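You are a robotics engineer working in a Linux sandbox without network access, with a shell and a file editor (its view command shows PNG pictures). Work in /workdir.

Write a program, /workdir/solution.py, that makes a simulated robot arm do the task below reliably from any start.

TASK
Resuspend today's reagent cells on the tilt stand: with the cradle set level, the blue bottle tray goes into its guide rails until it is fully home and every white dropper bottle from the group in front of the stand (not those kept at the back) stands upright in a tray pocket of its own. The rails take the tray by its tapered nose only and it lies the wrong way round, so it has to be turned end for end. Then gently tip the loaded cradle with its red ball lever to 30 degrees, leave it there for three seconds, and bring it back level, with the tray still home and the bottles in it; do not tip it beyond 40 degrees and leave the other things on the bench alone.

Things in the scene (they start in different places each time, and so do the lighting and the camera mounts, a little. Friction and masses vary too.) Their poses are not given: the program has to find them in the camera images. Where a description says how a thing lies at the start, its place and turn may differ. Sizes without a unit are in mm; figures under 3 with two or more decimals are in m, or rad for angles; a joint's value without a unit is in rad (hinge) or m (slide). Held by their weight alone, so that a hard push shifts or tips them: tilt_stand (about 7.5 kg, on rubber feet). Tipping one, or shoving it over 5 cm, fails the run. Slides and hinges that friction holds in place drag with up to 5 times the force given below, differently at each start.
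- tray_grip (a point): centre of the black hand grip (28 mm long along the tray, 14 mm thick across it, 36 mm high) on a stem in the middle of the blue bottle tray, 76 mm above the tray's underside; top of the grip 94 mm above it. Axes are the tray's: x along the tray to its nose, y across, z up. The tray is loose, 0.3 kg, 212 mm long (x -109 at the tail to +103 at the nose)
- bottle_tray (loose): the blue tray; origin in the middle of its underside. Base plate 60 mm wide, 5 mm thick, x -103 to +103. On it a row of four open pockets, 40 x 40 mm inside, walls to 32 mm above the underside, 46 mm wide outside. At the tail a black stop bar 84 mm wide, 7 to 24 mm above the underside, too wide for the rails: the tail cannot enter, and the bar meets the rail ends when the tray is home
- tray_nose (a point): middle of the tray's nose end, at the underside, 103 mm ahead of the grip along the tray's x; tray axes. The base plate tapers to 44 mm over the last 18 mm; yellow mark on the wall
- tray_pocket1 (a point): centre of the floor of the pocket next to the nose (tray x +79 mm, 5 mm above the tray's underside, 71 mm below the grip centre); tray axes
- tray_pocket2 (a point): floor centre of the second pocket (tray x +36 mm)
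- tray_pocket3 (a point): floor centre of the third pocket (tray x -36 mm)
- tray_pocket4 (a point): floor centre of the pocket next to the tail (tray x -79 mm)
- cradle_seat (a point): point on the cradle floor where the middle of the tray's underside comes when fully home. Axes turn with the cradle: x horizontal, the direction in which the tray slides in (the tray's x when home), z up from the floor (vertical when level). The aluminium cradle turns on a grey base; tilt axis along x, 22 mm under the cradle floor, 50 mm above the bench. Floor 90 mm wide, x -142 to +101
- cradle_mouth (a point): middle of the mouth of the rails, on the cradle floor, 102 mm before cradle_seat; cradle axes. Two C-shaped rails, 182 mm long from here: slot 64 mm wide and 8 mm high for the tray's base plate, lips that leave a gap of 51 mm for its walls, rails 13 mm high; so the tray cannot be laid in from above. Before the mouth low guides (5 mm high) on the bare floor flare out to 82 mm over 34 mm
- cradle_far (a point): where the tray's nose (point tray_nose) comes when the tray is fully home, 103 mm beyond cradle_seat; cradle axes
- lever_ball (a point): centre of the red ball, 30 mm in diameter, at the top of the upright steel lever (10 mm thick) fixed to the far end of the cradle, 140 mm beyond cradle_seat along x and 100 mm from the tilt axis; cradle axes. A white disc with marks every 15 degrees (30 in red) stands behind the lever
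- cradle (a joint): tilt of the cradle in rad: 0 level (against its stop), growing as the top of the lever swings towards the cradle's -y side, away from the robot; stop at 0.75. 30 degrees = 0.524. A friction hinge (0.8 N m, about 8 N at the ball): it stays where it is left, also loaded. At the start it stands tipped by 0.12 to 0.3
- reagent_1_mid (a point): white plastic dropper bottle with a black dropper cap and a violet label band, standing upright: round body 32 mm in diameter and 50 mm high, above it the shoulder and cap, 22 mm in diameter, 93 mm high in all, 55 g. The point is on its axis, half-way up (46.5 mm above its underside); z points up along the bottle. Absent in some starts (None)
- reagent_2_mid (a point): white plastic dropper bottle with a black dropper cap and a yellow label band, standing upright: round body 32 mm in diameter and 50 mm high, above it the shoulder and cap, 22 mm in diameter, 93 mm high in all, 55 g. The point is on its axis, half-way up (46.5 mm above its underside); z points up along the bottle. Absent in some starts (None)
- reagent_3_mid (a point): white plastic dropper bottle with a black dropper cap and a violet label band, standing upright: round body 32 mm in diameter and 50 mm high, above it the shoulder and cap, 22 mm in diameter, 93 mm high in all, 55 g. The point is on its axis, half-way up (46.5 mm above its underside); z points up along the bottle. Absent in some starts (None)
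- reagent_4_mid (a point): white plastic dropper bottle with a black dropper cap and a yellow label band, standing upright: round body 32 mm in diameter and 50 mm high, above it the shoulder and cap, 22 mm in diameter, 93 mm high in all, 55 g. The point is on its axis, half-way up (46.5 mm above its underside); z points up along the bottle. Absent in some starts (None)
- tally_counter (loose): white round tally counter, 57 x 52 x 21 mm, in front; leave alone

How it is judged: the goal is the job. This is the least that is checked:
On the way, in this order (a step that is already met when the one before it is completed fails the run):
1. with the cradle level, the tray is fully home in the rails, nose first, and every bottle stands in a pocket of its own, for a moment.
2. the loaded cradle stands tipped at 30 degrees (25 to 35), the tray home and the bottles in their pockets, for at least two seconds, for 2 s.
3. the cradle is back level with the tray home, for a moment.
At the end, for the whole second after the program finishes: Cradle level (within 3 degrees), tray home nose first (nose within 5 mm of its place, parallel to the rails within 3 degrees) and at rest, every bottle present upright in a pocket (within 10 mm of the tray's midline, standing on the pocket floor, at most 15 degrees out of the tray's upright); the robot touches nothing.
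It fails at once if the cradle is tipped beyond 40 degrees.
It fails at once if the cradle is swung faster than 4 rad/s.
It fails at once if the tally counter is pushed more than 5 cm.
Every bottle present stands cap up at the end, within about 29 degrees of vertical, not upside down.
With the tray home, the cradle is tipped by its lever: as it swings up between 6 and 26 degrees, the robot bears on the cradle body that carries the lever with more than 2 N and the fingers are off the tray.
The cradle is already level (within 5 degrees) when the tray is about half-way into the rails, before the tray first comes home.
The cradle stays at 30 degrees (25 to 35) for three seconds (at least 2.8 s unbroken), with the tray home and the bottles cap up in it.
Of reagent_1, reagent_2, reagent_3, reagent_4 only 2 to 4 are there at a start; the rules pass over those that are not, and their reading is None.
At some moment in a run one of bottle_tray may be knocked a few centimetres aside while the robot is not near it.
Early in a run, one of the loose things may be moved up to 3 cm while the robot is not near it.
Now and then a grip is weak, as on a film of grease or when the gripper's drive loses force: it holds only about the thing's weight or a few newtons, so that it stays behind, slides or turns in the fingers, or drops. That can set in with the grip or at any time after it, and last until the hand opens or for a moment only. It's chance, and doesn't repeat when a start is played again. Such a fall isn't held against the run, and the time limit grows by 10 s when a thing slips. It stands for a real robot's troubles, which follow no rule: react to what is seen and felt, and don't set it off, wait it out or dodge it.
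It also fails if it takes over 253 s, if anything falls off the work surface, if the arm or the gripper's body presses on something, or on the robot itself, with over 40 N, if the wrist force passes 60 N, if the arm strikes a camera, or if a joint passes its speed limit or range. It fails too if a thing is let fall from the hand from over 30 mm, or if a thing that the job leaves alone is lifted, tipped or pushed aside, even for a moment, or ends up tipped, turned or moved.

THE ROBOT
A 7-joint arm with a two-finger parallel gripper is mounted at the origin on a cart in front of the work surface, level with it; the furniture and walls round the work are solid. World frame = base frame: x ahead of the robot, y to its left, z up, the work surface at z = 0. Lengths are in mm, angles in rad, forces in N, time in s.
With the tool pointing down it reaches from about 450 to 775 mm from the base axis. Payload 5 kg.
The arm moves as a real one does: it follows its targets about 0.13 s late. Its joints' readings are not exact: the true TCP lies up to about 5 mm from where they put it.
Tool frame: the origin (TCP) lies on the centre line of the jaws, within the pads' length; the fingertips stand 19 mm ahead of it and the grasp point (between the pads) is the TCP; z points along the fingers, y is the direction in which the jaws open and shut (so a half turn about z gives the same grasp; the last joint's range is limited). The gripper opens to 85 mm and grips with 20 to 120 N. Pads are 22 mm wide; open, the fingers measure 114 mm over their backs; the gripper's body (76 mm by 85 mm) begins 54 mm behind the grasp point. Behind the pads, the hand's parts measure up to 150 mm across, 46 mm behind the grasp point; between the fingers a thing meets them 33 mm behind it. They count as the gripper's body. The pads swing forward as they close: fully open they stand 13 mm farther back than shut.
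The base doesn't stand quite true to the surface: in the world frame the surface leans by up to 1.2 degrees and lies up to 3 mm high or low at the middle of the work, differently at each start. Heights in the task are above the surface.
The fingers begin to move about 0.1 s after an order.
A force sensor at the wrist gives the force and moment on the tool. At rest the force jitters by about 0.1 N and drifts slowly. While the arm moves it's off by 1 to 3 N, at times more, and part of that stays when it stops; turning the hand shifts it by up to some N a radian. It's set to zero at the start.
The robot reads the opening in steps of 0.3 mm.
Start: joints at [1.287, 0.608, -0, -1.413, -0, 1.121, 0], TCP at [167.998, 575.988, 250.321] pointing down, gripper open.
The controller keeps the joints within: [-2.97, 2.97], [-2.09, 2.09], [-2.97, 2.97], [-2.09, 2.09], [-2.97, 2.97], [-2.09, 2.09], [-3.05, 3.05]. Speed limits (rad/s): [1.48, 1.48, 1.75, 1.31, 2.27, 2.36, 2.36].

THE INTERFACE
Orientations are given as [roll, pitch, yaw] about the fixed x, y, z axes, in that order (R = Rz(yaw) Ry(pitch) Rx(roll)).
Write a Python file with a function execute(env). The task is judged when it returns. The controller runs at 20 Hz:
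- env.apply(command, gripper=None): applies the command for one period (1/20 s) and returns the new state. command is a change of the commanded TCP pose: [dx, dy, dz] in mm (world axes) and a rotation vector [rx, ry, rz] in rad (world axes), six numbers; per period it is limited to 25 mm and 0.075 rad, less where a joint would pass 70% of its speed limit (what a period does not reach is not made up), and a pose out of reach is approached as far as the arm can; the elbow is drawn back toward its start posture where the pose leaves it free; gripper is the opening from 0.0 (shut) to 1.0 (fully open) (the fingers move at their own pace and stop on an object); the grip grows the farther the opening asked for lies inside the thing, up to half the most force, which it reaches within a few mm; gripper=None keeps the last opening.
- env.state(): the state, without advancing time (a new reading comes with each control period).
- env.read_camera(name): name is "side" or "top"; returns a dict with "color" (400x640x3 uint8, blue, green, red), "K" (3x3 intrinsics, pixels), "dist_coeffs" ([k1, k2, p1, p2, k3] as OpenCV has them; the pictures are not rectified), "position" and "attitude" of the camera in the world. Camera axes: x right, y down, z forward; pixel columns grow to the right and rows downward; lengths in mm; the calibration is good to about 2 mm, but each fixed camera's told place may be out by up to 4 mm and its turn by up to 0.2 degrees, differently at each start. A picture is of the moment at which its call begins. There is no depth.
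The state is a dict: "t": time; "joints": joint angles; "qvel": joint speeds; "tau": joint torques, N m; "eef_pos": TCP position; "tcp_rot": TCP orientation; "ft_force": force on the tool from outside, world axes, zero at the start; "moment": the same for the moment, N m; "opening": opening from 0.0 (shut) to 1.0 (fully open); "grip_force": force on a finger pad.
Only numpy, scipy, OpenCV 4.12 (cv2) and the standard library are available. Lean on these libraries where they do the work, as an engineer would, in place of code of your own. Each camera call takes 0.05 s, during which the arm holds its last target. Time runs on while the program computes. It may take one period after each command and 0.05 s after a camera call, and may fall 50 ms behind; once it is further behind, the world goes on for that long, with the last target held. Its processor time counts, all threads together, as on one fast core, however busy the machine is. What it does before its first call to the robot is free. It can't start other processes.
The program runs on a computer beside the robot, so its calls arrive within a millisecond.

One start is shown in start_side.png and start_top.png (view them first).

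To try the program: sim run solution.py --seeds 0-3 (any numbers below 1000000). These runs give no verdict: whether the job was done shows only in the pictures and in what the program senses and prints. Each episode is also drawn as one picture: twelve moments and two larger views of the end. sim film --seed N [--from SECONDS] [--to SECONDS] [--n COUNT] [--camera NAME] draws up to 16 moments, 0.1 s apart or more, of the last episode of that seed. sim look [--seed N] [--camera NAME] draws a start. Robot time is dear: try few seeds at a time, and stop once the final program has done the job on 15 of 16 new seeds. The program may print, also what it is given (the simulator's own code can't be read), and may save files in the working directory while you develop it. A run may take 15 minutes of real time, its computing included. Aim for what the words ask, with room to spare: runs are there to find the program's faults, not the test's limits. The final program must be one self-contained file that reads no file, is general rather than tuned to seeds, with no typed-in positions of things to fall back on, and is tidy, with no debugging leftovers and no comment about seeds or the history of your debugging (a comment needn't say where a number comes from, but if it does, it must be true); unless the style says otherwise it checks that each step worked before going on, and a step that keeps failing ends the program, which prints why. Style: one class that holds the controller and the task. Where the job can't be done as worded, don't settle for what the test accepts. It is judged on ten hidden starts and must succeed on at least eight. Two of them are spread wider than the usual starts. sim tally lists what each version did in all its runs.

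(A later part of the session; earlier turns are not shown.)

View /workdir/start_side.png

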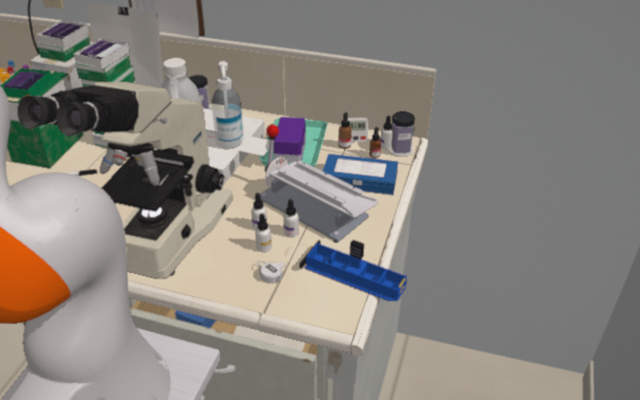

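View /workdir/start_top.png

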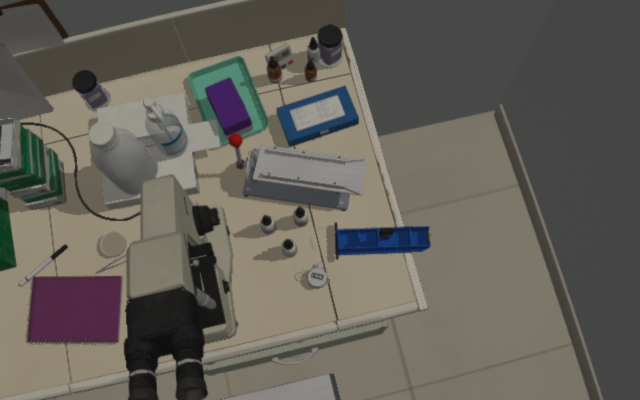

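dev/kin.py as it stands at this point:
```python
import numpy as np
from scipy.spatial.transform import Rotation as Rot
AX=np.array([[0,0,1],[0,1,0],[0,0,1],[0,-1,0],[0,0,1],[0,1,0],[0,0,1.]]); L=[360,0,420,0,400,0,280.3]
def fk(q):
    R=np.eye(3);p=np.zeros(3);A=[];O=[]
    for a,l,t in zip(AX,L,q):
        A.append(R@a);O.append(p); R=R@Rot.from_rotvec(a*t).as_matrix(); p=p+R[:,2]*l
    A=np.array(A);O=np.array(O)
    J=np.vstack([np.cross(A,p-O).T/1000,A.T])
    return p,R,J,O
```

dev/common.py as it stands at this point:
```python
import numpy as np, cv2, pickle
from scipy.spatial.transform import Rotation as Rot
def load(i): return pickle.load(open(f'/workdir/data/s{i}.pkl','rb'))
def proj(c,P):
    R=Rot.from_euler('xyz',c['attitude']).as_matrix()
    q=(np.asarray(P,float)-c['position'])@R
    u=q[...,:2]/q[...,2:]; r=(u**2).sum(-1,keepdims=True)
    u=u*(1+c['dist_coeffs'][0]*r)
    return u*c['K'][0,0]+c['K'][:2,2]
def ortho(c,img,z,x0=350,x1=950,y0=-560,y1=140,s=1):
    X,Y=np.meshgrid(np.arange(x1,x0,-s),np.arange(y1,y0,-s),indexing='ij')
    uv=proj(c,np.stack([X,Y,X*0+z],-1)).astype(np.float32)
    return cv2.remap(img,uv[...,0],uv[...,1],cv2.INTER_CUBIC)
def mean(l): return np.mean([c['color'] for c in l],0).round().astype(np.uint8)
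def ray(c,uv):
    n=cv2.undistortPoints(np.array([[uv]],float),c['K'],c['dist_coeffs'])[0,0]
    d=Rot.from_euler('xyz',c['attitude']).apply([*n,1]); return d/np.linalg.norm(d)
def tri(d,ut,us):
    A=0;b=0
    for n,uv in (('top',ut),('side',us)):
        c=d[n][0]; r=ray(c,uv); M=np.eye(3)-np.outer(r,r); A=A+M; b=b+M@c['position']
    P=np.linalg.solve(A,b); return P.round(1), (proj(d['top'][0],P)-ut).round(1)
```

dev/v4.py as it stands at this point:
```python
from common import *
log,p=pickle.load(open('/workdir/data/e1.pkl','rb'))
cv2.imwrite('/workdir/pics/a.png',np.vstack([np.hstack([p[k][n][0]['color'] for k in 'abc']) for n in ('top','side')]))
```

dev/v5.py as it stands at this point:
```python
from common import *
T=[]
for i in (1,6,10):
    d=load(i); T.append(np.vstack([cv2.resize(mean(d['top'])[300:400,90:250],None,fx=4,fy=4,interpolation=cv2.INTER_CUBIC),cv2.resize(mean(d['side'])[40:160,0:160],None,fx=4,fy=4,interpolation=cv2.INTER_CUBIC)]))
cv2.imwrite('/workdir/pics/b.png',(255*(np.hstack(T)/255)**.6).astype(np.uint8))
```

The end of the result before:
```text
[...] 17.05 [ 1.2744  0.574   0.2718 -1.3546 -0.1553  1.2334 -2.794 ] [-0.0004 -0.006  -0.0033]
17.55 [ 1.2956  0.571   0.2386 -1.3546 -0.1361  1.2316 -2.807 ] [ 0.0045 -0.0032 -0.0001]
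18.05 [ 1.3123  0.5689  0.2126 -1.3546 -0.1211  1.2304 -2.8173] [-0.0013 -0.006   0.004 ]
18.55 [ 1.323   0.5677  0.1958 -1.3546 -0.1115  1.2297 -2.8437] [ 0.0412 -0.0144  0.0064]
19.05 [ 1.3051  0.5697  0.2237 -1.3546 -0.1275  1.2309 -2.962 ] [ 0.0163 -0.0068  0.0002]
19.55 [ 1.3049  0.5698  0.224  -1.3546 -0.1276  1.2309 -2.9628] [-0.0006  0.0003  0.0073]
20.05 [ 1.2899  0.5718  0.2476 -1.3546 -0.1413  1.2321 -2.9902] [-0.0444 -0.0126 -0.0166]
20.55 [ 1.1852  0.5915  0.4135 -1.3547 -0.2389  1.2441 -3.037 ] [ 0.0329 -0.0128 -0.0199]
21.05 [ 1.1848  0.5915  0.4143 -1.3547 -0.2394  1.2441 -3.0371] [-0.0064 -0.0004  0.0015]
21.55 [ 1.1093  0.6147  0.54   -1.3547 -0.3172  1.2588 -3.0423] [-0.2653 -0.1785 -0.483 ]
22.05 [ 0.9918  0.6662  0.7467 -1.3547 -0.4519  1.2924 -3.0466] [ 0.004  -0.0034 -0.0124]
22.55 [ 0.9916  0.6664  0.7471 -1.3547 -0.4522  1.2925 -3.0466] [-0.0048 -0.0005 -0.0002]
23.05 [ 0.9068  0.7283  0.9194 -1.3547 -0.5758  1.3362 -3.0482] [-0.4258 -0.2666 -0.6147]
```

```bash
cd /workdir/dev; cat >> kin.py <<'E'
q0=np.array([1.287,.608,0,-1.413,0,1.121,0]); W=np.array([0,1,1,1,1,1,0.])
def settle(P,R,q=None,n=60):
    q=np.array([-.6,.7,.2,-1.35,.3,1.2,1.0]) if q is None else q.copy()
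    for i in range(n):
        p,r,J,O=fk(q); e=np.r_[(P-p)/1000,(R*Rot.from_matrix(r).inv()).as_rotvec()]
        Ji=np.linalg.pinv(J); q=q+np.clip(Ji@e,-.3,.3)+.6*(np.eye(7)-Ji@J)@(W*(q0-q))
    return q
def clear(q):
    R=Rot.from_euler('ZY',q[:2]); s=np.linspace(40,420,77)
    A=R.apply(np.c_[0*s,np.interp(s,[40,200],[54,0]),s])+[0,0,360]
    t=np.linspace(0,1,20)[:,None]
    E=np.vstack([np.array([159,y,457])+t*[160,12,-70] for y in(38,108)]); r=np.tile(17+t[:,0]*15,2)
    return (np.linalg.norm(A[:,None]-E,axis=2)-r-66).min()
def hand(yaw,lean,inw=0): return Rot.from_euler('z',yaw)*Rot.from_euler('x',-inw)*Rot.from_euler('y',-lean)*Rot.from_euler('xyz',[np.pi,0,np.pi])
E
cat > v9.py <<'E'
from kin import *
np.set_printoptions(precision=2,suppress=True,linewidth=200)
print(clear(np.array([-.422,.851])),clear(np.array([-.48,.91])),min(clear(np.array([a,.25])) for a in np.linspace(-1,1,21)),clear(np.array([1.287,.608])))
for name,P,yaw in [('ball',(645,-75,150),72),('ball30',(693,-90,137),72),('ballL',(650,-35,150),80),('ballL30',(700,-44,137),80),('ballLL',(680,-20,150),88),('ballLL30',(730,-22,137),88),
 ('p1',(625,-135,153),72),('p1L',(640,-95,153),80),('p2',(612,-176,153),72),('p2L',(632,-138,153),80),('grip',(601,-210,152),72),('gripL',(626,-173,152),80),('p3L',(620,-208,153),80),('p4L',(612,-250,153),80),
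 ('b',(425,-55,76),80),('b',(410,-40,76),80),('b',(530,-70,76),80),('b',(500,-45,76),80),('b',(500,-45,76),50),('b',(500,-45,76),110),('b',(500,-160,76),80),('b',(420,-160,76),80),('b',(370,-230,76),80),('tray',(380,-320,80),72)]:
    out=[]
    for l in (0,10,20,25,30,35,40,45):
        q=settle(np.array(P,float),hand(np.radians(yaw),np.radians(l))); out.append(f'{l}:{clear(q):4.0f}')
        if l==30:qq=q
    print(f'{name:9}',P,yaw,' '.join(out),qq)
E
python3 v9.py
```

```text
0.1128500728916606 4.771529001841671 36.90012471954154 60.68321508033131
ball      (645, -75, 150) 72 0: -27 10: -14 20:  -3 25:   2 30:   7 35:  12 40:  17 45:  21 [-0.51  0.88  0.28 -1.36  0.38  0.96 -1.8 ]
ball30    (693, -90, 137) 72 0: -33 10: -19 20:  -7 25:  -1 30:   5 35:  11 40:  16 45:  21 [-0.47  1.    0.27 -1.15  0.34  1.04 -1.76]
ballL     (650, -35, 150) 80 0: -32 10: -21 20: -10 25:  -5 30:   0 35:   5 40:  10 45:  15 [-0.43  0.9   0.27 -1.31  0.36  1.02 -1.85]
ballL30   (700, -44, 137) 80 0: -42 10: -27 20: -14 25:  -8 30:  -2 35:   4 40:   9 45:  15 [-0.4   1.02  0.27 -1.1   0.33  1.1  -1.81]
ballLL    (680, -20, 150) 88 0: -41 10: -29 20: -17 25: -12 30:  -6 35:  -1 40:   5 45:  10 [-0.37  0.99  0.26 -1.12  0.33  1.16 -1.9 ]
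ballLL30  (730, -22, 137) 88 0: -47 10: -33 20: -19 25: -12 30:  -6 35:   0 40:   6 45:  12 [-0.32  1.13  0.25 -0.87  0.3   1.26 -1.85]
p1        (625, -135, 153) 72 0: -16 10:  -5 20:   5 25:  10 30:  15 35:  19 40:  23 45:  27 [-0.6   0.88  0.27 -1.35  0.37  1.02 -1.88]
p1L       (640, -95, 153) 80 0: -23 10: -12 20:  -2 25:   3 30:   8 35:  12 40:  17 45:  21 [-0.51  0.91  0.26 -1.27  0.35  1.09 -1.92]
p2        (612, -176, 153) 72 0: -10 10:   0 20:  10 25:  15 30:  19 35:  23 40:  27 45:  31 [-0.66  0.89  0.27 -1.32  0.36  1.07 -1.93]
p2L       (632, -138, 153) 80 0: -17 10:  -6 20:   3 25:   8 30:  13 35:  17 40:  22 45:  26 [-0.57  0.93  0.26 -1.24  0.34  1.14 -1.96]
grip      (601, -210, 152) 72 0:  -6 10:   5 20:  14 25:  18 30:  23 35:  27 40:  31 45:  34 [-0.7   0.91  0.26 -1.29  0.35  1.11 -1.96]
gripL     (626, -173, 152) 80 0: -13 10:  -2 20:   8 25:  12 30:  17 35:  21 40:  25 45:  29 [-0.61  0.95  0.25 -1.19  0.32  1.18 -2.  ]
p3L       (620, -208, 153) 80 0:  -8 10:   2 20:  12 25:  16 30:  20 35:  25 40:  29 45:  32 [-0.65  0.98  0.24 -1.14  0.31  1.23 -2.03]
p4L       (612, -250, 153) 80 0:  -3 10:   7 20:  16 25:  21 30:  25 35:  29 40:  33 45:  36 [-0.7   1.01  0.23 -1.07  0.3   1.29 -2.06]
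b         (425, -55, 76) 80 0:   1 10:   9 20:  16 25:  20 30:  23 35:  27 40:  30 45:  33 [-0.73  0.74  0.34 -1.99  0.46  0.65 -2.25]
b         (410, -40, 76) 80 0:   3 10:  10 20:  17 25:  20 30:  24 35:  27 40:  30 45:  34 [-0.74  0.72  0.37 -2.05  0.48  0.61 -2.26]
b         (530, -70, 76) 80 0: -17 10:  -5 20:   6 25:  11 30:  15 35:  20 40:  24 45:  28 [-0.61  0.86  0.3  -1.68  0.4   0.79 -2.1 ]
b         (500, -45, 76) 80 0: -13 10:  -3 20:   7 25:  11 30:  16 35:  20 40:  24 45:  28 [-0.61  0.81  0.33 -1.8   0.43  0.72 -2.12]
b         (500, -45, 76) 50 0: -13 10:  -1 20:  13 25:  21 30:  30 35:  38 40:  45 45:  50 [-0.84  0.8   0.59 -2.01  0.32  0.29 -1.6 ]
b         (500, -45, 76) 110 0: -13 10:  -9 20:  -3 25:  -1 30:   3 35:   6 40:  10 45:  14 [-0.46  0.89  0.21 -1.58  0.29  1.03  3.87]
b         (500, -160, 76) 80 0:  -3 10:   8 20:  17 25:  21 30:  25 35:  29 40:  33 45:  36 [-0.75  0.87  0.26 -1.63  0.36  0.89 -2.21]
b         (420, -160, 76) 80 0:   8 10:  16 20:  24 25:  27 30:  30 35:  33 40:  37 45:  39 [-0.85  0.79  0.27 -1.84  0.38  0.82 -2.34]
b         (370, -230, 76) 80 0:  18 10:  25 20:  31 25:  34 30:  37 35:  40 40:  42 45:  45 [-0.99  0.79  0.22 -1.81  0.33  0.9  -2.45]
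tray      (380, -320, 80) 72 0:  22 10:  30 20:  37 25:  40 30:  42 35:  45 40:  47 45:  49 [-1.09  0.87  0.22 -1.62  0.31  1.   -2.39]
```

```bash
cd /workdir/dev; cat >> kin.py <<'E'
def hand(h,l,s=0): return Rot.from_euler('ZYZ',[h,-l,s])*Rot.from_euler('x',np.pi)
def settle(P,R,q7=-2.,n=40):
    R=R*Rot.from_euler('z',np.pi)
    q=np.array([-.6,.7,.2,-1.35,.3,1.2,q7])
    for i in range(n):
        p,r,J,O=fk(q); e=np.r_[(P-p)/1000,(R*Rot.from_matrix(r).inv()).as_rotvec()]
        Ji=np.linalg.pinv(J); N=np.eye(7)-Ji@J; q=q+np.clip(Ji@e,-.3,.3)+.3*N@(W*(q0-q))
        if q[6]<-3.04: q=q+N[6]/N[6,6]*min(-3.04-q[6],.15)
    return q
E
cat > v10.py <<'E'
from kin import *; from common import *
np.set_printoptions(precision=2,suppress=True,linewidth=220)
for name,P,yaw in [('ball',(645,-75,155),72),('ball30',(720,-98,142),72),('ballR',(640,-60,155),60),('ballR30',(705,-98,142),60),('ballLL',(680,-20,155),85),('ballLL30',(755,-27,142),85),('near',(580,-120,155),85)]:
  print(name,P,yaw)
  for l in (0,10,20):
    out=[]
    for dy in (0,10,20,30,40):
        q=settle(np.array(P,float),hand(np.radians(yaw+dy),np.radians(l),np.pi/2)); out.append(f'{dy}(rel {yaw+dy-np.degrees(np.arctan2(P[1],P[0])):.0f}):{clear(q):4.0f} q3={q[2]:.2f} ez={fk(q)[3][3][2]:.0f}|')
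    print('   ',l,*out)
# microscope head: template match in both views
ref=load(6); pts={'top':((np.array([945,185])-[640,0]+.5)/4-.5+[90,300]),'side':((np.array([983,658])-[640,400]+.5)/4-.5+[0,40])}
for i in range(12):
    d=load(i);uv={}
    for n in pts:
        u,v=pts[n].round().astype(int); a=(22,22,25,8) if n=='top' else (30,30,25,25)
        T=mean(ref[n])[v-a[2]:v+a[3],u-a[0]:u+a[1]]
        m=cv2.matchTemplate(mean(d[n]),T,cv2.TM_CCOEFF_NORMED); e=proj(d[n][0],[199,41,442])+([0,-5] if n=='top' else [0,0])-[a[0],a[2]]
        Y,X=np.indices(m.shape); m[np.hypot(X-e[0],Y-e[1])>20]=-1
        _,s,_,l=cv2.minMaxLoc(m); uv[n]=np.array(l)+[a[0],a[2]]+([0,5] if n=='top' else [0,0])
    print(i,*tri(d,uv['top'],uv['side']),round(s,2))
E
python3 v10.py
```

```text
ball (645, -75, 155) 72
    0 0(rel 79): -26 q3=0.00 ez=645| 10(rel 89): -19 q3=0.14 ez=643| 20(rel 99):  -3 q3=0.47 ez=629| 30(rel 109):  13 q3=0.82 ez=593| 40(rel 119):  34 q3=1.27 ez=506|
    10 0(rel 79): -10 q3=0.17 ez=646| 10(rel 89):   3 q3=0.47 ez=627| 20(rel 99):  17 q3=0.79 ez=590| 30(rel 109):  33 q3=1.15 ez=522| 40(rel 119):  79 q3=-2.00 ez=551|
    20 0(rel 79):  12 q3=0.50 ez=627| 10(rel 89):  23 q3=0.76 ez=590| 20(rel 99):  34 q3=1.05 ez=531| 30(rel 109):  47 q3=1.45 ez=432| 40(rel 119): -15 q3=-2.04 ez=291|
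ball30 (720, -98, 142) 72
    0 0(rel 80): -33 q3=0.00 ez=579| 10(rel 90): -20 q3=0.22 ez=575| 20(rel 100):   2 q3=0.65 ez=549| 30(rel 110):  29 q3=1.23 ez=467| 40(rel 120):  90 q3=-1.28 ez=341|
    10 0(rel 80): -16 q3=0.15 ez=582| 10(rel 90):   4 q3=0.54 ez=555| 20(rel 100):  24 q3=1.01 ez=495| 30(rel 110):  18 q3=0.86 ez=513| 40(rel 120):  63 q3=3.68 ez=192|
    20 0(rel 80):   8 q3=0.48 ez=565| 10(rel 90):  24 q3=0.85 ez=514| 20(rel 100):  41 q3=1.40 ez=418| 30(rel 110):  91 q3=-115.11 ez=-36| 40(rel 120):  39 q3=0.32 ez=263|
ballR (640, -60, 155) 60
    0 0(rel 65): -27 q3=0.00 ez=649| 10(rel 75): -27 q3=0.00 ez=649| 20(rel 85): -25 q3=0.04 ez=649| 30(rel 95): -10 q3=0.36 ez=640| 40(rel 105):   6 q3=0.70 ez=613|
    10 0(rel 65): -14 q3=0.09 ez=658| 10(rel 75): -14 q3=0.09 ez=653| 20(rel 85):  -2 q3=0.37 ez=639| 30(rel 95):  11 q3=0.68 ez=609| 40(rel 105):  26 q3=1.01 ez=556|
    20 0(rel 65):  -2 q3=0.20 ez=659| 10(rel 75):   7 q3=0.42 ez=640| 20(rel 85):  18 q3=0.67 ez=608| 30(rel 95):  29 q3=0.95 ez=558| 40(rel 105):  41 q3=1.28 ez=479|
ballR30 (705, -98, 142) 60
    0 0(rel 68): -33 q3=0.00 ez=592| 10(rel 78): -33 q3=0.00 ez=592| 20(rel 88): -24 q3=0.14 ez=591| 30(rel 98):  -3 q3=0.53 ez=572| 40(rel 108):  20 q3=0.99 ez=518|
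    10 0(rel 68): -19 q3=0.09 ez=604| 10(rel 78): -18 q3=0.10 ez=597| 20(rel 88):   1 q3=0.46 ez=576| 30(rel 98):  19 q3=0.86 ez=529| 40(rel 108):  42 q3=1.48 ez=416|
    20 0(rel 68):  -6 q3=0.18 ez=607| 10(rel 78):   7 q3=0.43 ez=583| 20(rel 88):  22 q3=0.76 ez=540| 30(rel 98):  37 q3=1.18 ez=465| 40(rel 108):  -7 q3=0.16 ez=549|
ballLL (680, -20, 155) 85
    0 0(rel 87): -36 q3=0.09 ez=623| 10(rel 97): -17 q3=0.44 ez=609| 20(rel 107):   3 q3=0.82 ez=572| 30(rel 117):  29 q3=1.36 ez=470| 40(rel 127):  93 q3=-1.09 ez=293|
    10 0(rel 87): -11 q3=0.41 ez=610| 10(rel 97):   6 q3=0.75 ez=573| 20(rel 107):  25 q3=1.17 ez=501| 30(rel 117): -13 q3=0.44 ez=590| 40(rel 127): -22 q3=0.08 ez=597|
    20 0(rel 87):  11 q3=0.70 ez=578| 10(rel 97):  25 q3=1.03 ez=518| 20(rel 107):  42 q3=1.52 ez=409| 30(rel 117): -23 q3=-2.01 ez=309| 40(rel 127):  28 q3=-2.45 ez=251|
ballLL30 (755, -27, 142) 85
    0 0(rel 87): -36 q3=0.14 ez=547| 10(rel 97): -10 q3=0.64 ez=522| 20(rel 107):  27 q3=1.50 ez=409| 30(rel 117): 163 q3=-35.32 ez=18| 40(rel 127):  74 q3=1.69 ez=553|
    10 0(rel 87): -11 q3=0.46 ez=534| 10(rel 97):  14 q3=1.03 ez=472| 20(rel 107): -86 q3=-0.96 ez=473| 30(rel 117): -74 q3=19.68 ez=403| 40(rel 127):  72 q3=8.13 ez=203|
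    20 0(rel 87):  11 q3=0.78 ez=500| 10(rel 97):  35 q3=1.52 ez=393| 20(rel 107): -63 q3=-1.84 ez=355| 30(rel 117): -18 q3=3.03 ez=461| 40(rel 127): 163 q3=91.68 ez=27|
near (580, -120, 155) 85
    0 0(rel 97):   6 q3=0.38 ez=669| 10(rel 107):  18 q3=0.68 ez=646| 20(rel 117):  31 q3=1.00 ez=599| 30(rel 127):  47 q3=1.43 ez=481| 40(rel 137):  84 q3=3.17 ez=116|
    10 0(rel 97):  24 q3=0.70 ez=637| 10(rel 107):  35 q3=0.98 ez=590| 20(rel 117):  46 q3=1.31 ez=506| 30(rel 127):  91 q3=-0.78 ez=780| 40(rel 137): 111 q3=34.24 ez=70|
    20 0(rel 97):  39 q3=0.96 ez=585| 10(rel 107):  47 q3=1.23 ez=515| 20(rel 117):  55 q3=1.61 ez=397| 30(rel 127):  43 q3=1.19 ez=511| 40(rel 137):  21 q3=3.21 ez=654|
0 [197.6  42.4 429.6] [-1.1  1.1] 0.91
1 [200.3  46.3 435.5] [ 1.4 -1.6] 0.89
2 [193.9  40.6 434.5] [-1.3  1.4] 0.92
3 [184.9  40.4 421.6] [-1.1  1.1] 0.95
4 [196.1  46.4 434.7] [-0.4  0.4] 0.92
5 [193.2  36.8 435.5] [-0.4  0.5] 0.92
6 [198.4  40.7 442.7] [-1.1  1. ] 1.0
7 [188.4  39.9 431. ] [-0.3  0.4] 0.8
8 [196.9  43.2 431.1] [ 0.8 -0.9] 0.9
9 [205.4  50.7 421.7] [-1.  1.] 0.9
10 [198.1  44.  438.6] [-1.1  1.3] 0.89
11 [184.4  44.  429.4] [-0.9  0.8] 0.88
```

```bash
cd /workdir/dev; cat >> kin.py <<'E'
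def hand_gap(pts,P,R,w):
    q=R.inv().apply(pts-P); q[:,:2]=abs(q[:,:2]); h=w/2
    B=np.array([[11,h,h+14.5,-19,19],[13.5,h,h+24,-40,-15],[13.5,h,h+33,-60,-24],[19.5,h-2,h+14,-60,-20],[19.5,0,h+14,-60,-33],[19.5,0,65,-95,-50],[38,0,43,-160,-54]])
    lo=np.c_[-B[:,0],B[:,1],B[:,3]];hi=B[:,[0,2,4]]
    d=np.maximum(lo-q[:,None],q[:,None]-hi)
    return (np.linalg.norm(np.maximum(d,0),axis=2)+np.minimum(d.max(2),0)).min()
def cyl(x,y,r,z0,z1):
    a=np.linspace(0,2*np.pi,16,endpoint=False); return np.array([[x+r*np.cos(t),y+r*np.sin(t),z] for t in a for z in np.linspace(z0,z1,6)])
E
cat > v11.py <<'E'
from kin import *
np.set_printoptions(precision=2,suppress=True,linewidth=220)
caps=np.vstack([cyl(x+2,0,11,77,120) for x in (79,36,-36)]); rod=cyl(140,0,5,50,86)
for l in (30,35,40,45,50,55,60):
  for sk in (0,10,20,30,40):
    cl=[];q6=[]
    for P,yaw in [((645,-75,155),72),((640,-60,155),60),((680,-25,155),84),((730,-30,142),84),((600,-120,155),70)]:
        q=settle(np.array(P,float),hand(np.radians(yaw-sk),np.radians(l))); cl.append(round(clear(q)));q6.append(q[5])
    o=[]
    for s in (-40,-20,0,20,40):
        R=hand(np.radians(-sk),np.radians(l),np.radians(s)); g=[];r=[];al=[]
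        for th in (0,.524):
            T=Rot.from_euler('x',th); b=T.apply([140,0,100]); P=b-R.apply([0,0,10])
            g.append(hand_gap(T.apply(caps),P,R,30)); r.append(hand_gap(T.apply(rod),P,R,30)); al.append(np.degrees(np.arccos(abs(R.apply([0,1,0])@T.apply([0,1,0])).clip(0,1))))
        o.append(f'{s}: {min(g):3.0f} r{min(r):2.0f} a{max(al):2.0f}|')
    print(l,sk,cl,np.array(q6),*o)
E
python3 v11.py
```

```text
30 0 [7, 9, -5, -5, 16] [0.97 0.79 1.12 1.21 0.95] -40:  -0 r 6 a40| -20:   8 r 6 a26| 0:  12 r 4 a30| 20:   9 r 2 a43| 40:   2 r 2 a60|
30 10 [9, 10, -2, -5, 18] [0.84 0.65 0.99 1.07 0.82] -40:  -2 r 6 a49| -20:   3 r 6 a33| 0:  11 r 3 a31| 20:  12 r 2 a41| 40:   8 r 2 a55|
30 20 [11, 12, 0, -5, 19] [0.71 0.52 0.85 0.92 0.69] -40:  -6 r 6 a58| -20:   0 r 7 a40| 0:   8 r 3 a36| 20:  14 r 1 a40| 40:  13 r 1 a51|
30 30 [12, 12, 1, -5, 21] [0.57 0.4  0.72 0.78 0.56] -40:  -7 r 6 a67| -20:  -1 r 8 a49| 0:   5 r 3 a41| 20:  13 r 0 a42| 40:  16 r 0 a49|
30 40 [12, 10, 2, -5, 22] [0.45 0.3  0.59 0.65 0.43] -40:  -6 r 6 a77| -20:  -3 r 8 a58| 0:   3 r 4 a48| 20:  10 r 0 a45| 40:  17 r-1 a49|
35 0 [12, 14, 1, 1, 20] [0.98 0.77 1.14 1.24 0.97] -40:  -2 r 5 a40| -20:   5 r 6 a24| 0:   8 r 3 a30| 20:   6 r 2 a44| 40:  -1 r 2 a61|
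35 10 [14, 16, 3, 1, 22] [0.83 0.62 0.99 1.07 0.83] -40:  -5 r 5 a48| -20:  -0 r 6 a31| 0:   8 r 3 a31| 20:   9 r 1 a42| 40:   5 r 1 a57|
35 20 [16, 18, 5, 2, 24] [0.68 0.46 0.84 0.91 0.68] -40:  -8 r 5 a57| -20:  -1 r 7 a39| 0:   5 r 3 a36| 20:  10 r 0 a41| 40:  10 r-0 a54|
35 30 [18, 20, 7, 2, 26] [0.52 0.3  0.68 0.74 0.52] -40: -10 r 5 a66| -20:  -4 r 8 a48| 0:   2 r 3 a41| 20:  10 r-0 a43| 40:  13 r-1 a52|
35 40 [20, 17, 9, 3, 29] [0.36 0.18 0.52 0.59 0.35] -40:  -9 r 5 a76| -20:  -6 r 8 a57| 0:   1 r 4 a48| 20:   8 r-0 a47| 40:  15 r-2 a52|
40 0 [17, 19, 6, 7, 24] [1.   0.77 1.17 1.26 1.  ] -40:  -5 r 5 a40| -20:   1 r 6 a23| 0:   4 r 2 a30| 20:   2 r 1 a45| 40:  -4 r 1 a63|
40 10 [19, 22, 8, 7, 26] [0.84 0.59 1.   1.08 0.84] -40:  -7 r 5 a48| -20:  -3 r 7 a29| 0:   4 r 2 a31| 20:   5 r-0 a43| 40:   2 r-0 a59|
40 20 [22, 26, 11, 8, 29] [0.66 0.4  0.83 0.9  0.67] -40: -11 r 5 a57| -20:  -5 r 7 a37| 0:   1 r 2 a36| 20:   7 r-1 a43| 40:   7 r-1 a56|
40 30 [25, 29, 14, 9, 32] [0.47 0.21 0.65 0.71 0.48] -40: -12 r 5 a65| -20:  -7 r 7 a47| 0:  -1 r 3 a41| 20:   7 r-0 a45| 40:  10 r-3 a54|
40 40 [29, 25, 17, 11, 37] [0.27 0.06 0.47 0.53 0.27] -40: -11 r 5 a74| -20:  -8 r 7 a57| 0:  -1 r 5 a48| 20:   5 r-0 a49| 40:  12 r-3 a55|
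45 0 [21, 23, 11, 12, 28] [1.02 0.78 1.2  1.29 1.02] -40:  -7 r 4 a40| -20:  -3 r 7 a21| 0:   0 r 2 a30| 20:  -2 r 0 a46| 40:  -7 r 0 a64|
45 10 [24, 27, 14, 12, 30] [0.85 0.58 1.02 1.09 0.86] -40: -10 r 3 a48| -20:  -6 r 7 a28| 0:  -0 r 2 a31| 20:   1 r-1 a44| 40:  -1 r-1 a60|
45 20 [27, 35, 16, 14, 33] [0.65 0.34 0.84 0.9  0.67] -40: -13 r 4 a56| -20:  -8 r 7 a37| 0:  -2 r 3 a36| 20:   3 r-1 a44| 40:   3 r-3 a58|
45 30 [32, 37, 19, 16, 38] [0.43 0.12 0.64 0.69 0.45] -40: -12 r 4 a64| -20:  -9 r 7 a46| 0:  -4 r 4 a41| 20:   3 r-1 a47| 40:   6 r-4 a57|
45 40 [38, 31, 25, 19, 44] [ 0.19 -0.05  0.41  0.48  0.2 ] -40: -11 r 4 a73| -20:  -9 r 7 a56| 0:  -3 r 5 a48| 20:   2 r-0 a50| 40:   9 r-5 a58|
50 0 [25, 28, 16, 17, 32] [1.05 0.79 1.24 1.33 1.06] -40:  -9 r 2 a40| -20:  -6 r 7 a20| 0:  -3 r 2 a30| 20:  -6 r-1 a47| 40:  -9 r-1 a65|
50 10 [28, 32, 18, 18, 34] [0.86 0.58 1.04 1.11 0.88] -40: -12 r 2 a47| -20:  -9 r 7 a27| 0:  -4 r 2 a31| 20:  -2 r-2 a45| 40:  -5 r-3 a62|
50 20 [31, 42, 21, 19, 37] [0.66 0.28 0.85 0.9  0.69] -40: -12 r 2 a55| -20:  -9 r 7 a36| 0:  -6 r 3 a36| 20:  -1 r-1 a46| 40:   0 r-4 a60|
50 30 [39, 44, 25, 22, 43] [0.39 0.05 0.63 0.69 0.43] -40: -13 r 2 a63| -20: -12 r 7 a45| 0:  -6 r 4 a41| 20:  -1 r-1 a48| 40:   4 r-5 a60|
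50 40 [45, 37, 34, 27, 50] [ 0.13 -0.15  0.37  0.44  0.14] -40: -10 r 2 a71| -20: -10 r 7 a55| 0:  -6 r 5 a48| 20:  -1 r-0 a52| 40:   7 r-5 a61|
55 0 [30, 32, 21, 23, 35] [1.08 0.82 1.27 1.36 1.09] -40: -14 r 2 a40| -20: -10 r 6 a20| 0:  -7 r 2 a30| 20: -10 r-1 a48| 40: -13 r-3 a66|
55 10 [32, 37, 23, 23, 37] [0.89 0.59 1.07 1.14 0.91] -40: -13 r 1 a46| -20: -12 r 6 a27| 0:  -8 r 3 a31| 20:  -5 r-2 a46| 40:  -8 r-4 a64|
55 20 [36, 48, 26, 24, 40] [0.67 0.24 0.86 0.92 0.71] -40: -17 r 1 a54| -20: -13 r 6 a35| 0:  -9 r 3 a36| 20:  -5 r-2 a47| 40:  -3 r-5 a62|
55 30 [45, 49, 30, 27, 47] [ 0.37 -0.01  0.64  0.69  0.44] -40: -13 r 1 a61| -20: -13 r 6 a44| 0:  -8 r 5 a41| 20:  -4 r-1 a50| 40:   1 r-6 a62|
55 40 [50, 42, 41, 35, 56] [ 0.08 -0.24  0.33  0.41  0.1 ] -40: -10 r 1 a70| -20: -13 r 6 a54| 0:  -9 r 5 a48| 20:  -4 r 1 a54| 40:   4 r-5 a63|
60 0 [33, 36, 25, 27, 38] [1.12 0.85 1.31 1.4  1.13] -40: -19 r 1 a40| -20: -13 r 6 a20| 0:  -9 r 2 a30| 20: -13 r-2 a48| 40: -19 r-4 a67|
60 10 [36, 40, 27, 27, 41] [0.92 0.62 1.1  1.17 0.94] -40: -17 r 1 a46| -20: -18 r 6 a26| 0: -11 r 3 a31| 20:  -9 r-2 a47| 40: -10 r-6 a65|
60 20 [39, 53, 30, 29, 43] [0.7  0.22 0.89 0.94 0.75] -40: -19 r 1 a52| -20: -12 r 6 a34| 0: -12 r 4 a36| 20:  -8 r-2 a48| 40:  -6 r-6 a64|
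60 30 [48, 55, 34, 32, 47] [ 0.38 -0.05  0.66  0.7   0.52] -40: -15 r 1 a60| -20: -14 r 6 a43| 0: -11 r 5 a41| 20:  -8 r-0 a51| 40:  -2 r-6 a64|
60 40 [56, 46, 47, 41, 62] [ 0.04 -0.33  0.31  0.4   0.07] -40: -10 r 1 a68| -20: -12 r 6 a52| 0: -12 r 5 a48| 20:  -5 r 1 a55| 40:   1 r-6 a66|
```

```bash
cd /workdir/dev; cat > v11.py <<'E'
from kin import *
np.set_printoptions(precision=1,suppress=True,linewidth=220)
caps=np.vstack([cyl(x,0,11,77,120) for x in (79,36,-36)]); rod=cyl(140,0,5,50,86)
C=[((645,-75,155),72),((640,-60,155),60),((680,-25,155),84),((730,-30,142),84),((600,-120,155),70),((585,-125,155),84)]
for l in (40,45,50,55,60):
  for rel in (55,50,45,40,35,30):
    cl=[];Q=[]
    for P,yaw in C:
        q=settle(np.array(P,float),hand(np.radians(rel)+np.arctan2(P[1],P[0]),np.radians(l)),q7=-1.5,n=60); cl.append(round(clear(q)));Q.append(q)
    Q=np.array(Q);o=[]
    for s in (0,10,20):
      o.append(f's{s}:')
      for sk in (66-rel,79-rel,92-rel):
        R=hand(np.radians(-sk),np.radians(l),np.radians(s)); g=[];r=[]
        for th in (0,.524):
            T=Rot.from_euler('x',th); b=T.apply([140,0,100]); P=b-R.apply([-2,0,11])
            g.append(hand_gap(T.apply(caps),P,R,30)); r.append(hand_gap(T.apply(rod),P,R,30))
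        o.append(f'{min(g):2.0f}/{min(r):.0f}')
    print(l,rel,cl,'q3',Q[:,2],'q6',Q[:,5],*o)
E
python3 v11.py
```

```text
40 55 [23, 22, 14, 9, 31, 32] q3 [0.5 0.5 0.5 0.4 0.5 0.5] q6 [0.6 0.6 0.6 0.7 0.6 0.5] s0:  6/4  3/4  1/5 s10:  7/2  8/2  5/3 s20:  6/1  9/0  9/1
40 50 [25, 24, 16, 10, 33, 35] q3 [0.5 0.5 0.5 0.4 0.6 0.6] q6 [0.5 0.5 0.5 0.6 0.4 0.4] s0:  6/4  2/4  2/5 s10:  8/2  7/3  4/4 s20:  8/1 10/1  8/2
40 45 [27, 27, 17, 11, 36, 38] q3 [0.6 0.6 0.5 0.5 0.7 0.7] q6 [0.4 0.4 0.4 0.5 0.3 0.3] s0:  4/4  1/5 -0/6 s10:  8/2  5/3  5/4 s20:  9/1 10/1  8/2
40 40 [29, 28, 19, 12, 37, 39] q3 [0.7 0.7 0.6 0.5 0.7 0.8] q6 [0.3 0.3 0.3 0.4 0.2 0.2] s0:  3/4  2/5 -1/6 s10:  7/3  5/3  5/4 s20: 10/1  9/1  7/3
40 35 [29, 29, 20, 13, 37, 39] q3 [0.7 0.7 0.6 0.5 0.8 0.8] q6 [0.2 0.2 0.3 0.3 0.2 0.1] s0:  2/5  1/5 -0/7 s10:  6/3  4/4  3/5 s20: 10/1  8/2  8/3
40 30 [28, 27, 19, 12, 36, 37] q3 [0.7 0.7 0.6 0.5 0.7 0.8] q6 [0.1 0.1 0.2 0.2 0.1 0.1] s0:  1/5 -0/6  0/7 s10:  5/3  5/4  3/5 s20: 10/1  7/2  8/3
45 55 [28, 28, 20, 16, 36, 37] q3 [0.6 0.6 0.5 0.5 0.6 0.6] q6 [0.6 0.6 0.6 0.7 0.5 0.5] s0:  1/4 -0/4 -1/5 s10:  1/2  4/3  2/3 s20:  1/0  5/0  6/1
45 50 [32, 31, 23, 18, 40, 42] q3 [0.6 0.7 0.6 0.5 0.7 0.7] q6 [0.5 0.5 0.5 0.6 0.4 0.4] s0:  2/4 -1/4 -2/5 s10:  2/2  3/3  2/4 s20:  3/0  6/1  5/2
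45 45 [35, 35, 26, 20, 43, 45] q3 [0.7 0.8 0.7 0.6 0.8 0.9] q6 [0.3 0.3 0.4 0.4 0.3 0.3] s0:  1/4 -1/5 -3/6 s10:  3/2  2/3  3/4 s20:  4/0  6/1  5/2
45 40 [38, 37, 29, 22, 45, 46] q3 [0.8 0.8 0.7 0.6 0.9 0.9] q6 [0.2 0.2 0.3 0.3 0.2 0.2] s0: -1/4 -0/5 -3/6 s10:  4/3  1/3  2/4 s20:  5/0  6/2  6/3
45 35 [38, 37, 30, 24, 44, 46] q3 [0.8 0.8 0.8 0.7 0.9 0.9] q6 [0.1 0.1 0.2 0.2 0.1 0.1] s0: -1/5 -2/6 -1/7 s10:  3/3  2/4  1/5 s20:  6/1  5/2  7/3
45 30 [36, 35, 28, 22, 42, 43] q3 [0.8 0.8 0.8 0.7 0.9 0.9] q6 [ 0.   0.   0.1  0.1 -0.  -0. ] s0: -1/5 -3/6 -2/7 s10:  2/3  2/4  2/5 s20:  6/1  5/3  6/3
50 55 [33, 33, 26, 22, 40, 42] q3 [0.6 0.6 0.6 0.5 0.7 0.7] q6 [0.6 0.6 0.6 0.7 0.5 0.5] s0: -2/4 -4/4 -3/5 s10: -2/2 -0/3 -1/3 s20: -2/0  1/0  3/1
50 50 [38, 38, 30, 25, 46, 47] q3 [0.7 0.7 0.7 0.6 0.8 0.8] q6 [0.4 0.4 0.5 0.5 0.4 0.4] s0: -2/4 -5/4 -4/5 s10: -1/2 -1/3 -0/3 s20: -1/-0  3/0  2/2
50 45 [43, 43, 35, 29, 49, 51] q3 [0.9 0.9 0.8 0.7 0.9 1. ] q6 [0.3 0.3 0.3 0.4 0.2 0.2] s0: -3/4 -4/5 -5/6 s10:  0/3 -1/3  0/4 s20:  0/-0  3/1  3/2
50 40 [45, 45, 38, 33, 50, 52] q3 [0.9 0.9 0.9 0.8 1.  1. ] q6 [0.2 0.1 0.2 0.3 0.1 0.1] s0: -4/4 -4/5 -4/6 s10: -0/3 -1/3 -1/4 s20:  2/1  2/2  4/3
50 35 [45, 44, 38, 34, 49, 51] q3 [0.9 1.  0.9 0.8 1.  1. ] q6 [ 0.1  0.   0.1  0.2  0.  -0. ] s0: -3/5 -5/6 -4/7 s10: -1/3  1/4 -1/5 s20:  3/1  2/2  5/3
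50 30 [42, 41, 36, 32, 47, 48] q3 [0.9 0.9 0.9 0.8 0.9 0.9] q6 [-0.  -0.1 -0.   0.1 -0.1 -0.1] s0: -3/5 -4/6 -3/8 s10: -2/3 -0/4  1/5 s20:  3/1  3/2  4/3
55 55 [38, 37, 31, 28, 43, 44] q3 [0.7 0.7 0.6 0.6 0.7 0.7] q6 [0.6 0.6 0.6 0.7 0.6 0.6] s0: -6/4 -7/4 -6/5 s10: -4/2 -4/3 -4/3 s20: -4/-0 -1/0 -1/2
55 50 [44, 43, 36, 31, 50, 52] q3 [0.8 0.8 0.7 0.7 0.9 0.9] q6 [0.4 0.4 0.5 0.5 0.4 0.3] s0: -7/4 -7/5 -7/5 s10: -4/2 -5/3 -2/3 s20: -3/-0 -1/1 -0/2
55 45 [49, 49, 43, 37, 55, 57] q3 [1.  1.  0.9 0.8 1.  1. ] q6 [0.2 0.2 0.3 0.4 0.2 0.2] s0: -7/4 -6/5 -6/6 s10: -4/3 -4/3 -2/4 s20: -2/0 -1/2  1/2
55 40 [50, 50, 46, 42, 56, 58] q3 [1.  1.  1.  0.9 1.1 1.1] q6 [0.1 0.1 0.1 0.2 0.1 0. ] s0: -7/4 -7/5 -6/6 s10: -4/3 -3/3 -2/4 s20: -1/1 -1/2  3/3
55 35 [50, 49, 45, 43, 55, 56] q3 [1.  1.  1.  1.  1.1 1.1] q6 [-0.  -0.   0.   0.1 -0.1 -0.1] s0: -6/5 -7/6 -6/7 s10: -5/3 -2/4 -2/5 s20: -1/1 -1/2  2/3
55 30 [47, 47, 43, 41, 51, 52] q3 [1.  1.  1.  0.9 1.  1. ] q6 [-0.1 -0.1 -0.1 -0.  -0.2 -0.2] s0: -6/5 -6/6 -3/8 s10: -4/3 -3/4 -2/5 s20: -1/2  2/2  3/3
60 55 [41, 40, 35, 33, 45, 45] q3 [0.7 0.7 0.7 0.6 0.7 0.7] q6 [0.6 0.6 0.6 0.7 0.6 0.6] s0: -10/4 -9/4 -10/5 s10: -8/2 -8/3 -5/3 s20: -6/-1 -5/1 -4/2
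60 50 [47, 47, 40, 36, 51, 47] q3 [0.8 0.9 0.8 0.7 0.9 0.7] q6 [0.4 0.4 0.5 0.5 0.4 0.5] s0: -10/4 -10/5 -9/6 s10: -8/2 -7/3 -5/3 s20: -7/-0 -5/1 -3/2
60 45 [54, 54, 49, 44, 61, 63] q3 [1.1 1.1 1.  0.9 1.1 1.1] q6 [0.2 0.2 0.3 0.3 0.2 0.2] s0: -10/4 -9/5 -8/6 s10: -8/3 -7/3 -5/4 s20: -6/0 -4/2  1/2
60 40 [56, 55, 51, 48, 62, 64] q3 [1.1 1.1 1.1 1.  1.1 1.1] q6 [0.1 0.1 0.1 0.2 0.  0. ] s0: -9/4 -10/5 -9/7 s10: -8/3 -4/3 -5/4 s20: -5/1 -3/2  0/3
60 35 [55, 54, 51, 49, 61, 62] q3 [1.1 1.1 1.1 1.1 1.1 1.1] q6 [-0.1 -0.1 -0.   0.  -0.1 -0.1] s0: -8/5 -9/6 -6/7 s10: -8/3 -5/4 -4/5 s20: -5/2 -1/2  1/3
60 30 [52, 51, 48, 47, 56, 58] q3 [1. 1. 1. 1. 1. 1.] q6 [-0.2 -0.2 -0.1 -0.1 -0.2 -0.2] s0: -9/5 -8/6 -3/8 s10: -6/3 -5/4 -3/5 s20: -4/2  0/2  1/3
```

```bash
cd /workdir/dev; cat > v12.py <<'E'
from common import *
T=[]
for i in range(12):
    d=load(i); o=[]
    for n in ('top','side'):
        im=mean(d[n]); c=d[n][0]; V=im.max(2)
        f=im.astype(int); m=((f[...,0]-f[...,2])>35)&(f[...,1]>f[...,2]); k,L,S,C=cv2.connectedComponentsWithStats(cv2.erode(m.astype(np.uint8),None))
        cols=[]
        for P in ((385,-325,20),(730,-280,30)):
            j=np.argmin(np.linalg.norm(C-proj(c,P),axis=1)+1e3*(S[:,4]<200)+1e3*(np.arange(k)==0)); px=f[L==j]
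            h=(px[:,1]-px[:,2])/(px[:,0]-px[:,2]); cols.append((np.median(px,0).astype(int).tolist(),np.percentile(h,[10,90]).round(2).tolist()))
        o.append((np.percentile(V,[1,90]).tolist(),cols))
    print(i,*o)
    if i in (2,5,6,9,10,11):
        R=[]
        for n in ('top','side'):
            u,v=proj(d[n][0],[460,-140,40]).astype(int); R.append(cv2.resize(mean(d[n])[v-55:v+55,u-55:u+55],None,fx=3,fy=3,interpolation=cv2.INTER_CUBIC))
        T.append(np.vstack(R))
cv2.imwrite('/workdir/pics/a.png',np.hstack(T))
d=load(0); c=d['side'][0]; P=np.array([434,-77,-7.]); r=P-c['position']; t=np.cross(r,[0,0,1]); t/=np.linalg.norm(t)
Z,Y=np.meshgrid(np.arange(110,-10,-.125),np.arange(-30,30,.125),indexing='ij'); uv=proj(c,P+Y[...,None]*t+Z[...,None]*[0,0,1]).astype(np.float32)
o=cv2.remap(mean(d['side']),uv[...,0],uv[...,1],cv2.INTER_CUBIC)
for z in range(0,110,10): cv2.line(o,(0,(110-z)*8),(60,(110-z)*8),(0,0,255)); cv2.putText(o,str(z),(0,(110-z)*8),0,.5,(0,0,255))
cv2.imwrite('/workdir/pics/b.png',o)
E
python3 v12.py
```

View /workdir/pics/a.png

View /workdir/pics/b.png

```text
0 ([27.0, 175.0], [([129, 67, 26], [0.39, 0.4]), ([108, 73, 36], [0.5, 0.53])]) ([28.0, 196.0], [([101, 53, 24], [0.37, 0.39]), ([129, 86, 44], [0.48, 0.52])])
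1 ([26.0, 175.0], [([115, 64, 27], [0.41, 0.43]), ([102, 72, 36], [0.54, 0.56])]) ([29.0, 206.0], [([101, 55, 24], [0.39, 0.42]), ([132, 91, 46], [0.51, 0.54])])
2 ([26.0, 186.0], [([118, 61, 26], [0.36, 0.38]), ([112, 76, 37], [0.51, 0.53])]) ([30.0, 211.0], [([120, 60, 26], [0.35, 0.37]), ([147, 98, 49], [0.48, 0.52])])
3 ([26.0, 173.0], [([135, 76, 38], [0.38, 0.39]), ([109, 72, 36], [0.49, 0.51])]) ([28.0, 195.0], [([92, 49, 23], [0.37, 0.4]), ([139, 92, 45], [0.48, 0.51])])
4 ([26.0, 173.0], [([155, 86, 34], [0.41, 0.43]), ([130, 87, 41], [0.51, 0.53])]) ([37.0, 194.0], [([98, 65, 50], [0.29, 0.35]), ([142, 99, 61], [0.45, 0.48])])
5 ([26.0, 172.0], [([150, 83, 38], [0.39, 0.41]), ([124, 86, 42], [0.52, 0.54])]) ([28.0, 227.0], [([105, 54, 24], [0.37, 0.4]), ([164, 111, 55], [0.49, 0.53])])
6 ([26.0, 151.0], [([147, 84, 56], [0.28, 0.32]), ([121, 83, 52], [0.44, 0.46])]) ([25.0, 198.0], [([96, 46, 20], [0.34, 0.37]), ([142, 90, 43], [0.45, 0.49])])
7 ([22.0, 152.0], [([131, 66, 27], [0.36, 0.38]), ([106, 70, 33], [0.49, 0.52])]) ([29.0, 222.0], [([105, 66, 48], [0.24, 0.34]), ([170, 120, 80], [0.43, 0.46])])
8 ([27.0, 177.0], [([133, 75, 34], [0.4, 0.42]), ([120, 86, 42], [0.54, 0.56])]) ([47.0, 217.0], [([156, 94, 63], [0.3, 0.33]), ([148, 111, 76], [0.49, 0.51])])
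9 ([26.0, 176.0], [([112, 61, 30], [0.38, 0.4]), ([128, 86, 40], [0.5, 0.53])]) ([47.0, 225.0], [([145, 88, 67], [0.22, 0.3]), ([169, 116, 75], [0.43, 0.45])])
10 ([36.0, 178.0], [([143, 87, 57], [0.32, 0.36]), ([108, 78, 52], [0.46, 0.49])]) ([46.0, 198.0], [([115, 79, 64], [0.22, 0.31]), ([126, 96, 71], [0.43, 0.46])])
11 ([25.0, 174.0], [([99, 50, 20], [0.37, 0.39]), ([110, 73, 36], [0.49, 0.51])]) ([44.0, 186.0], [([119, 79, 68], [0.19, 0.25]), ([134, 96, 66], [0.39, 0.44])])
```

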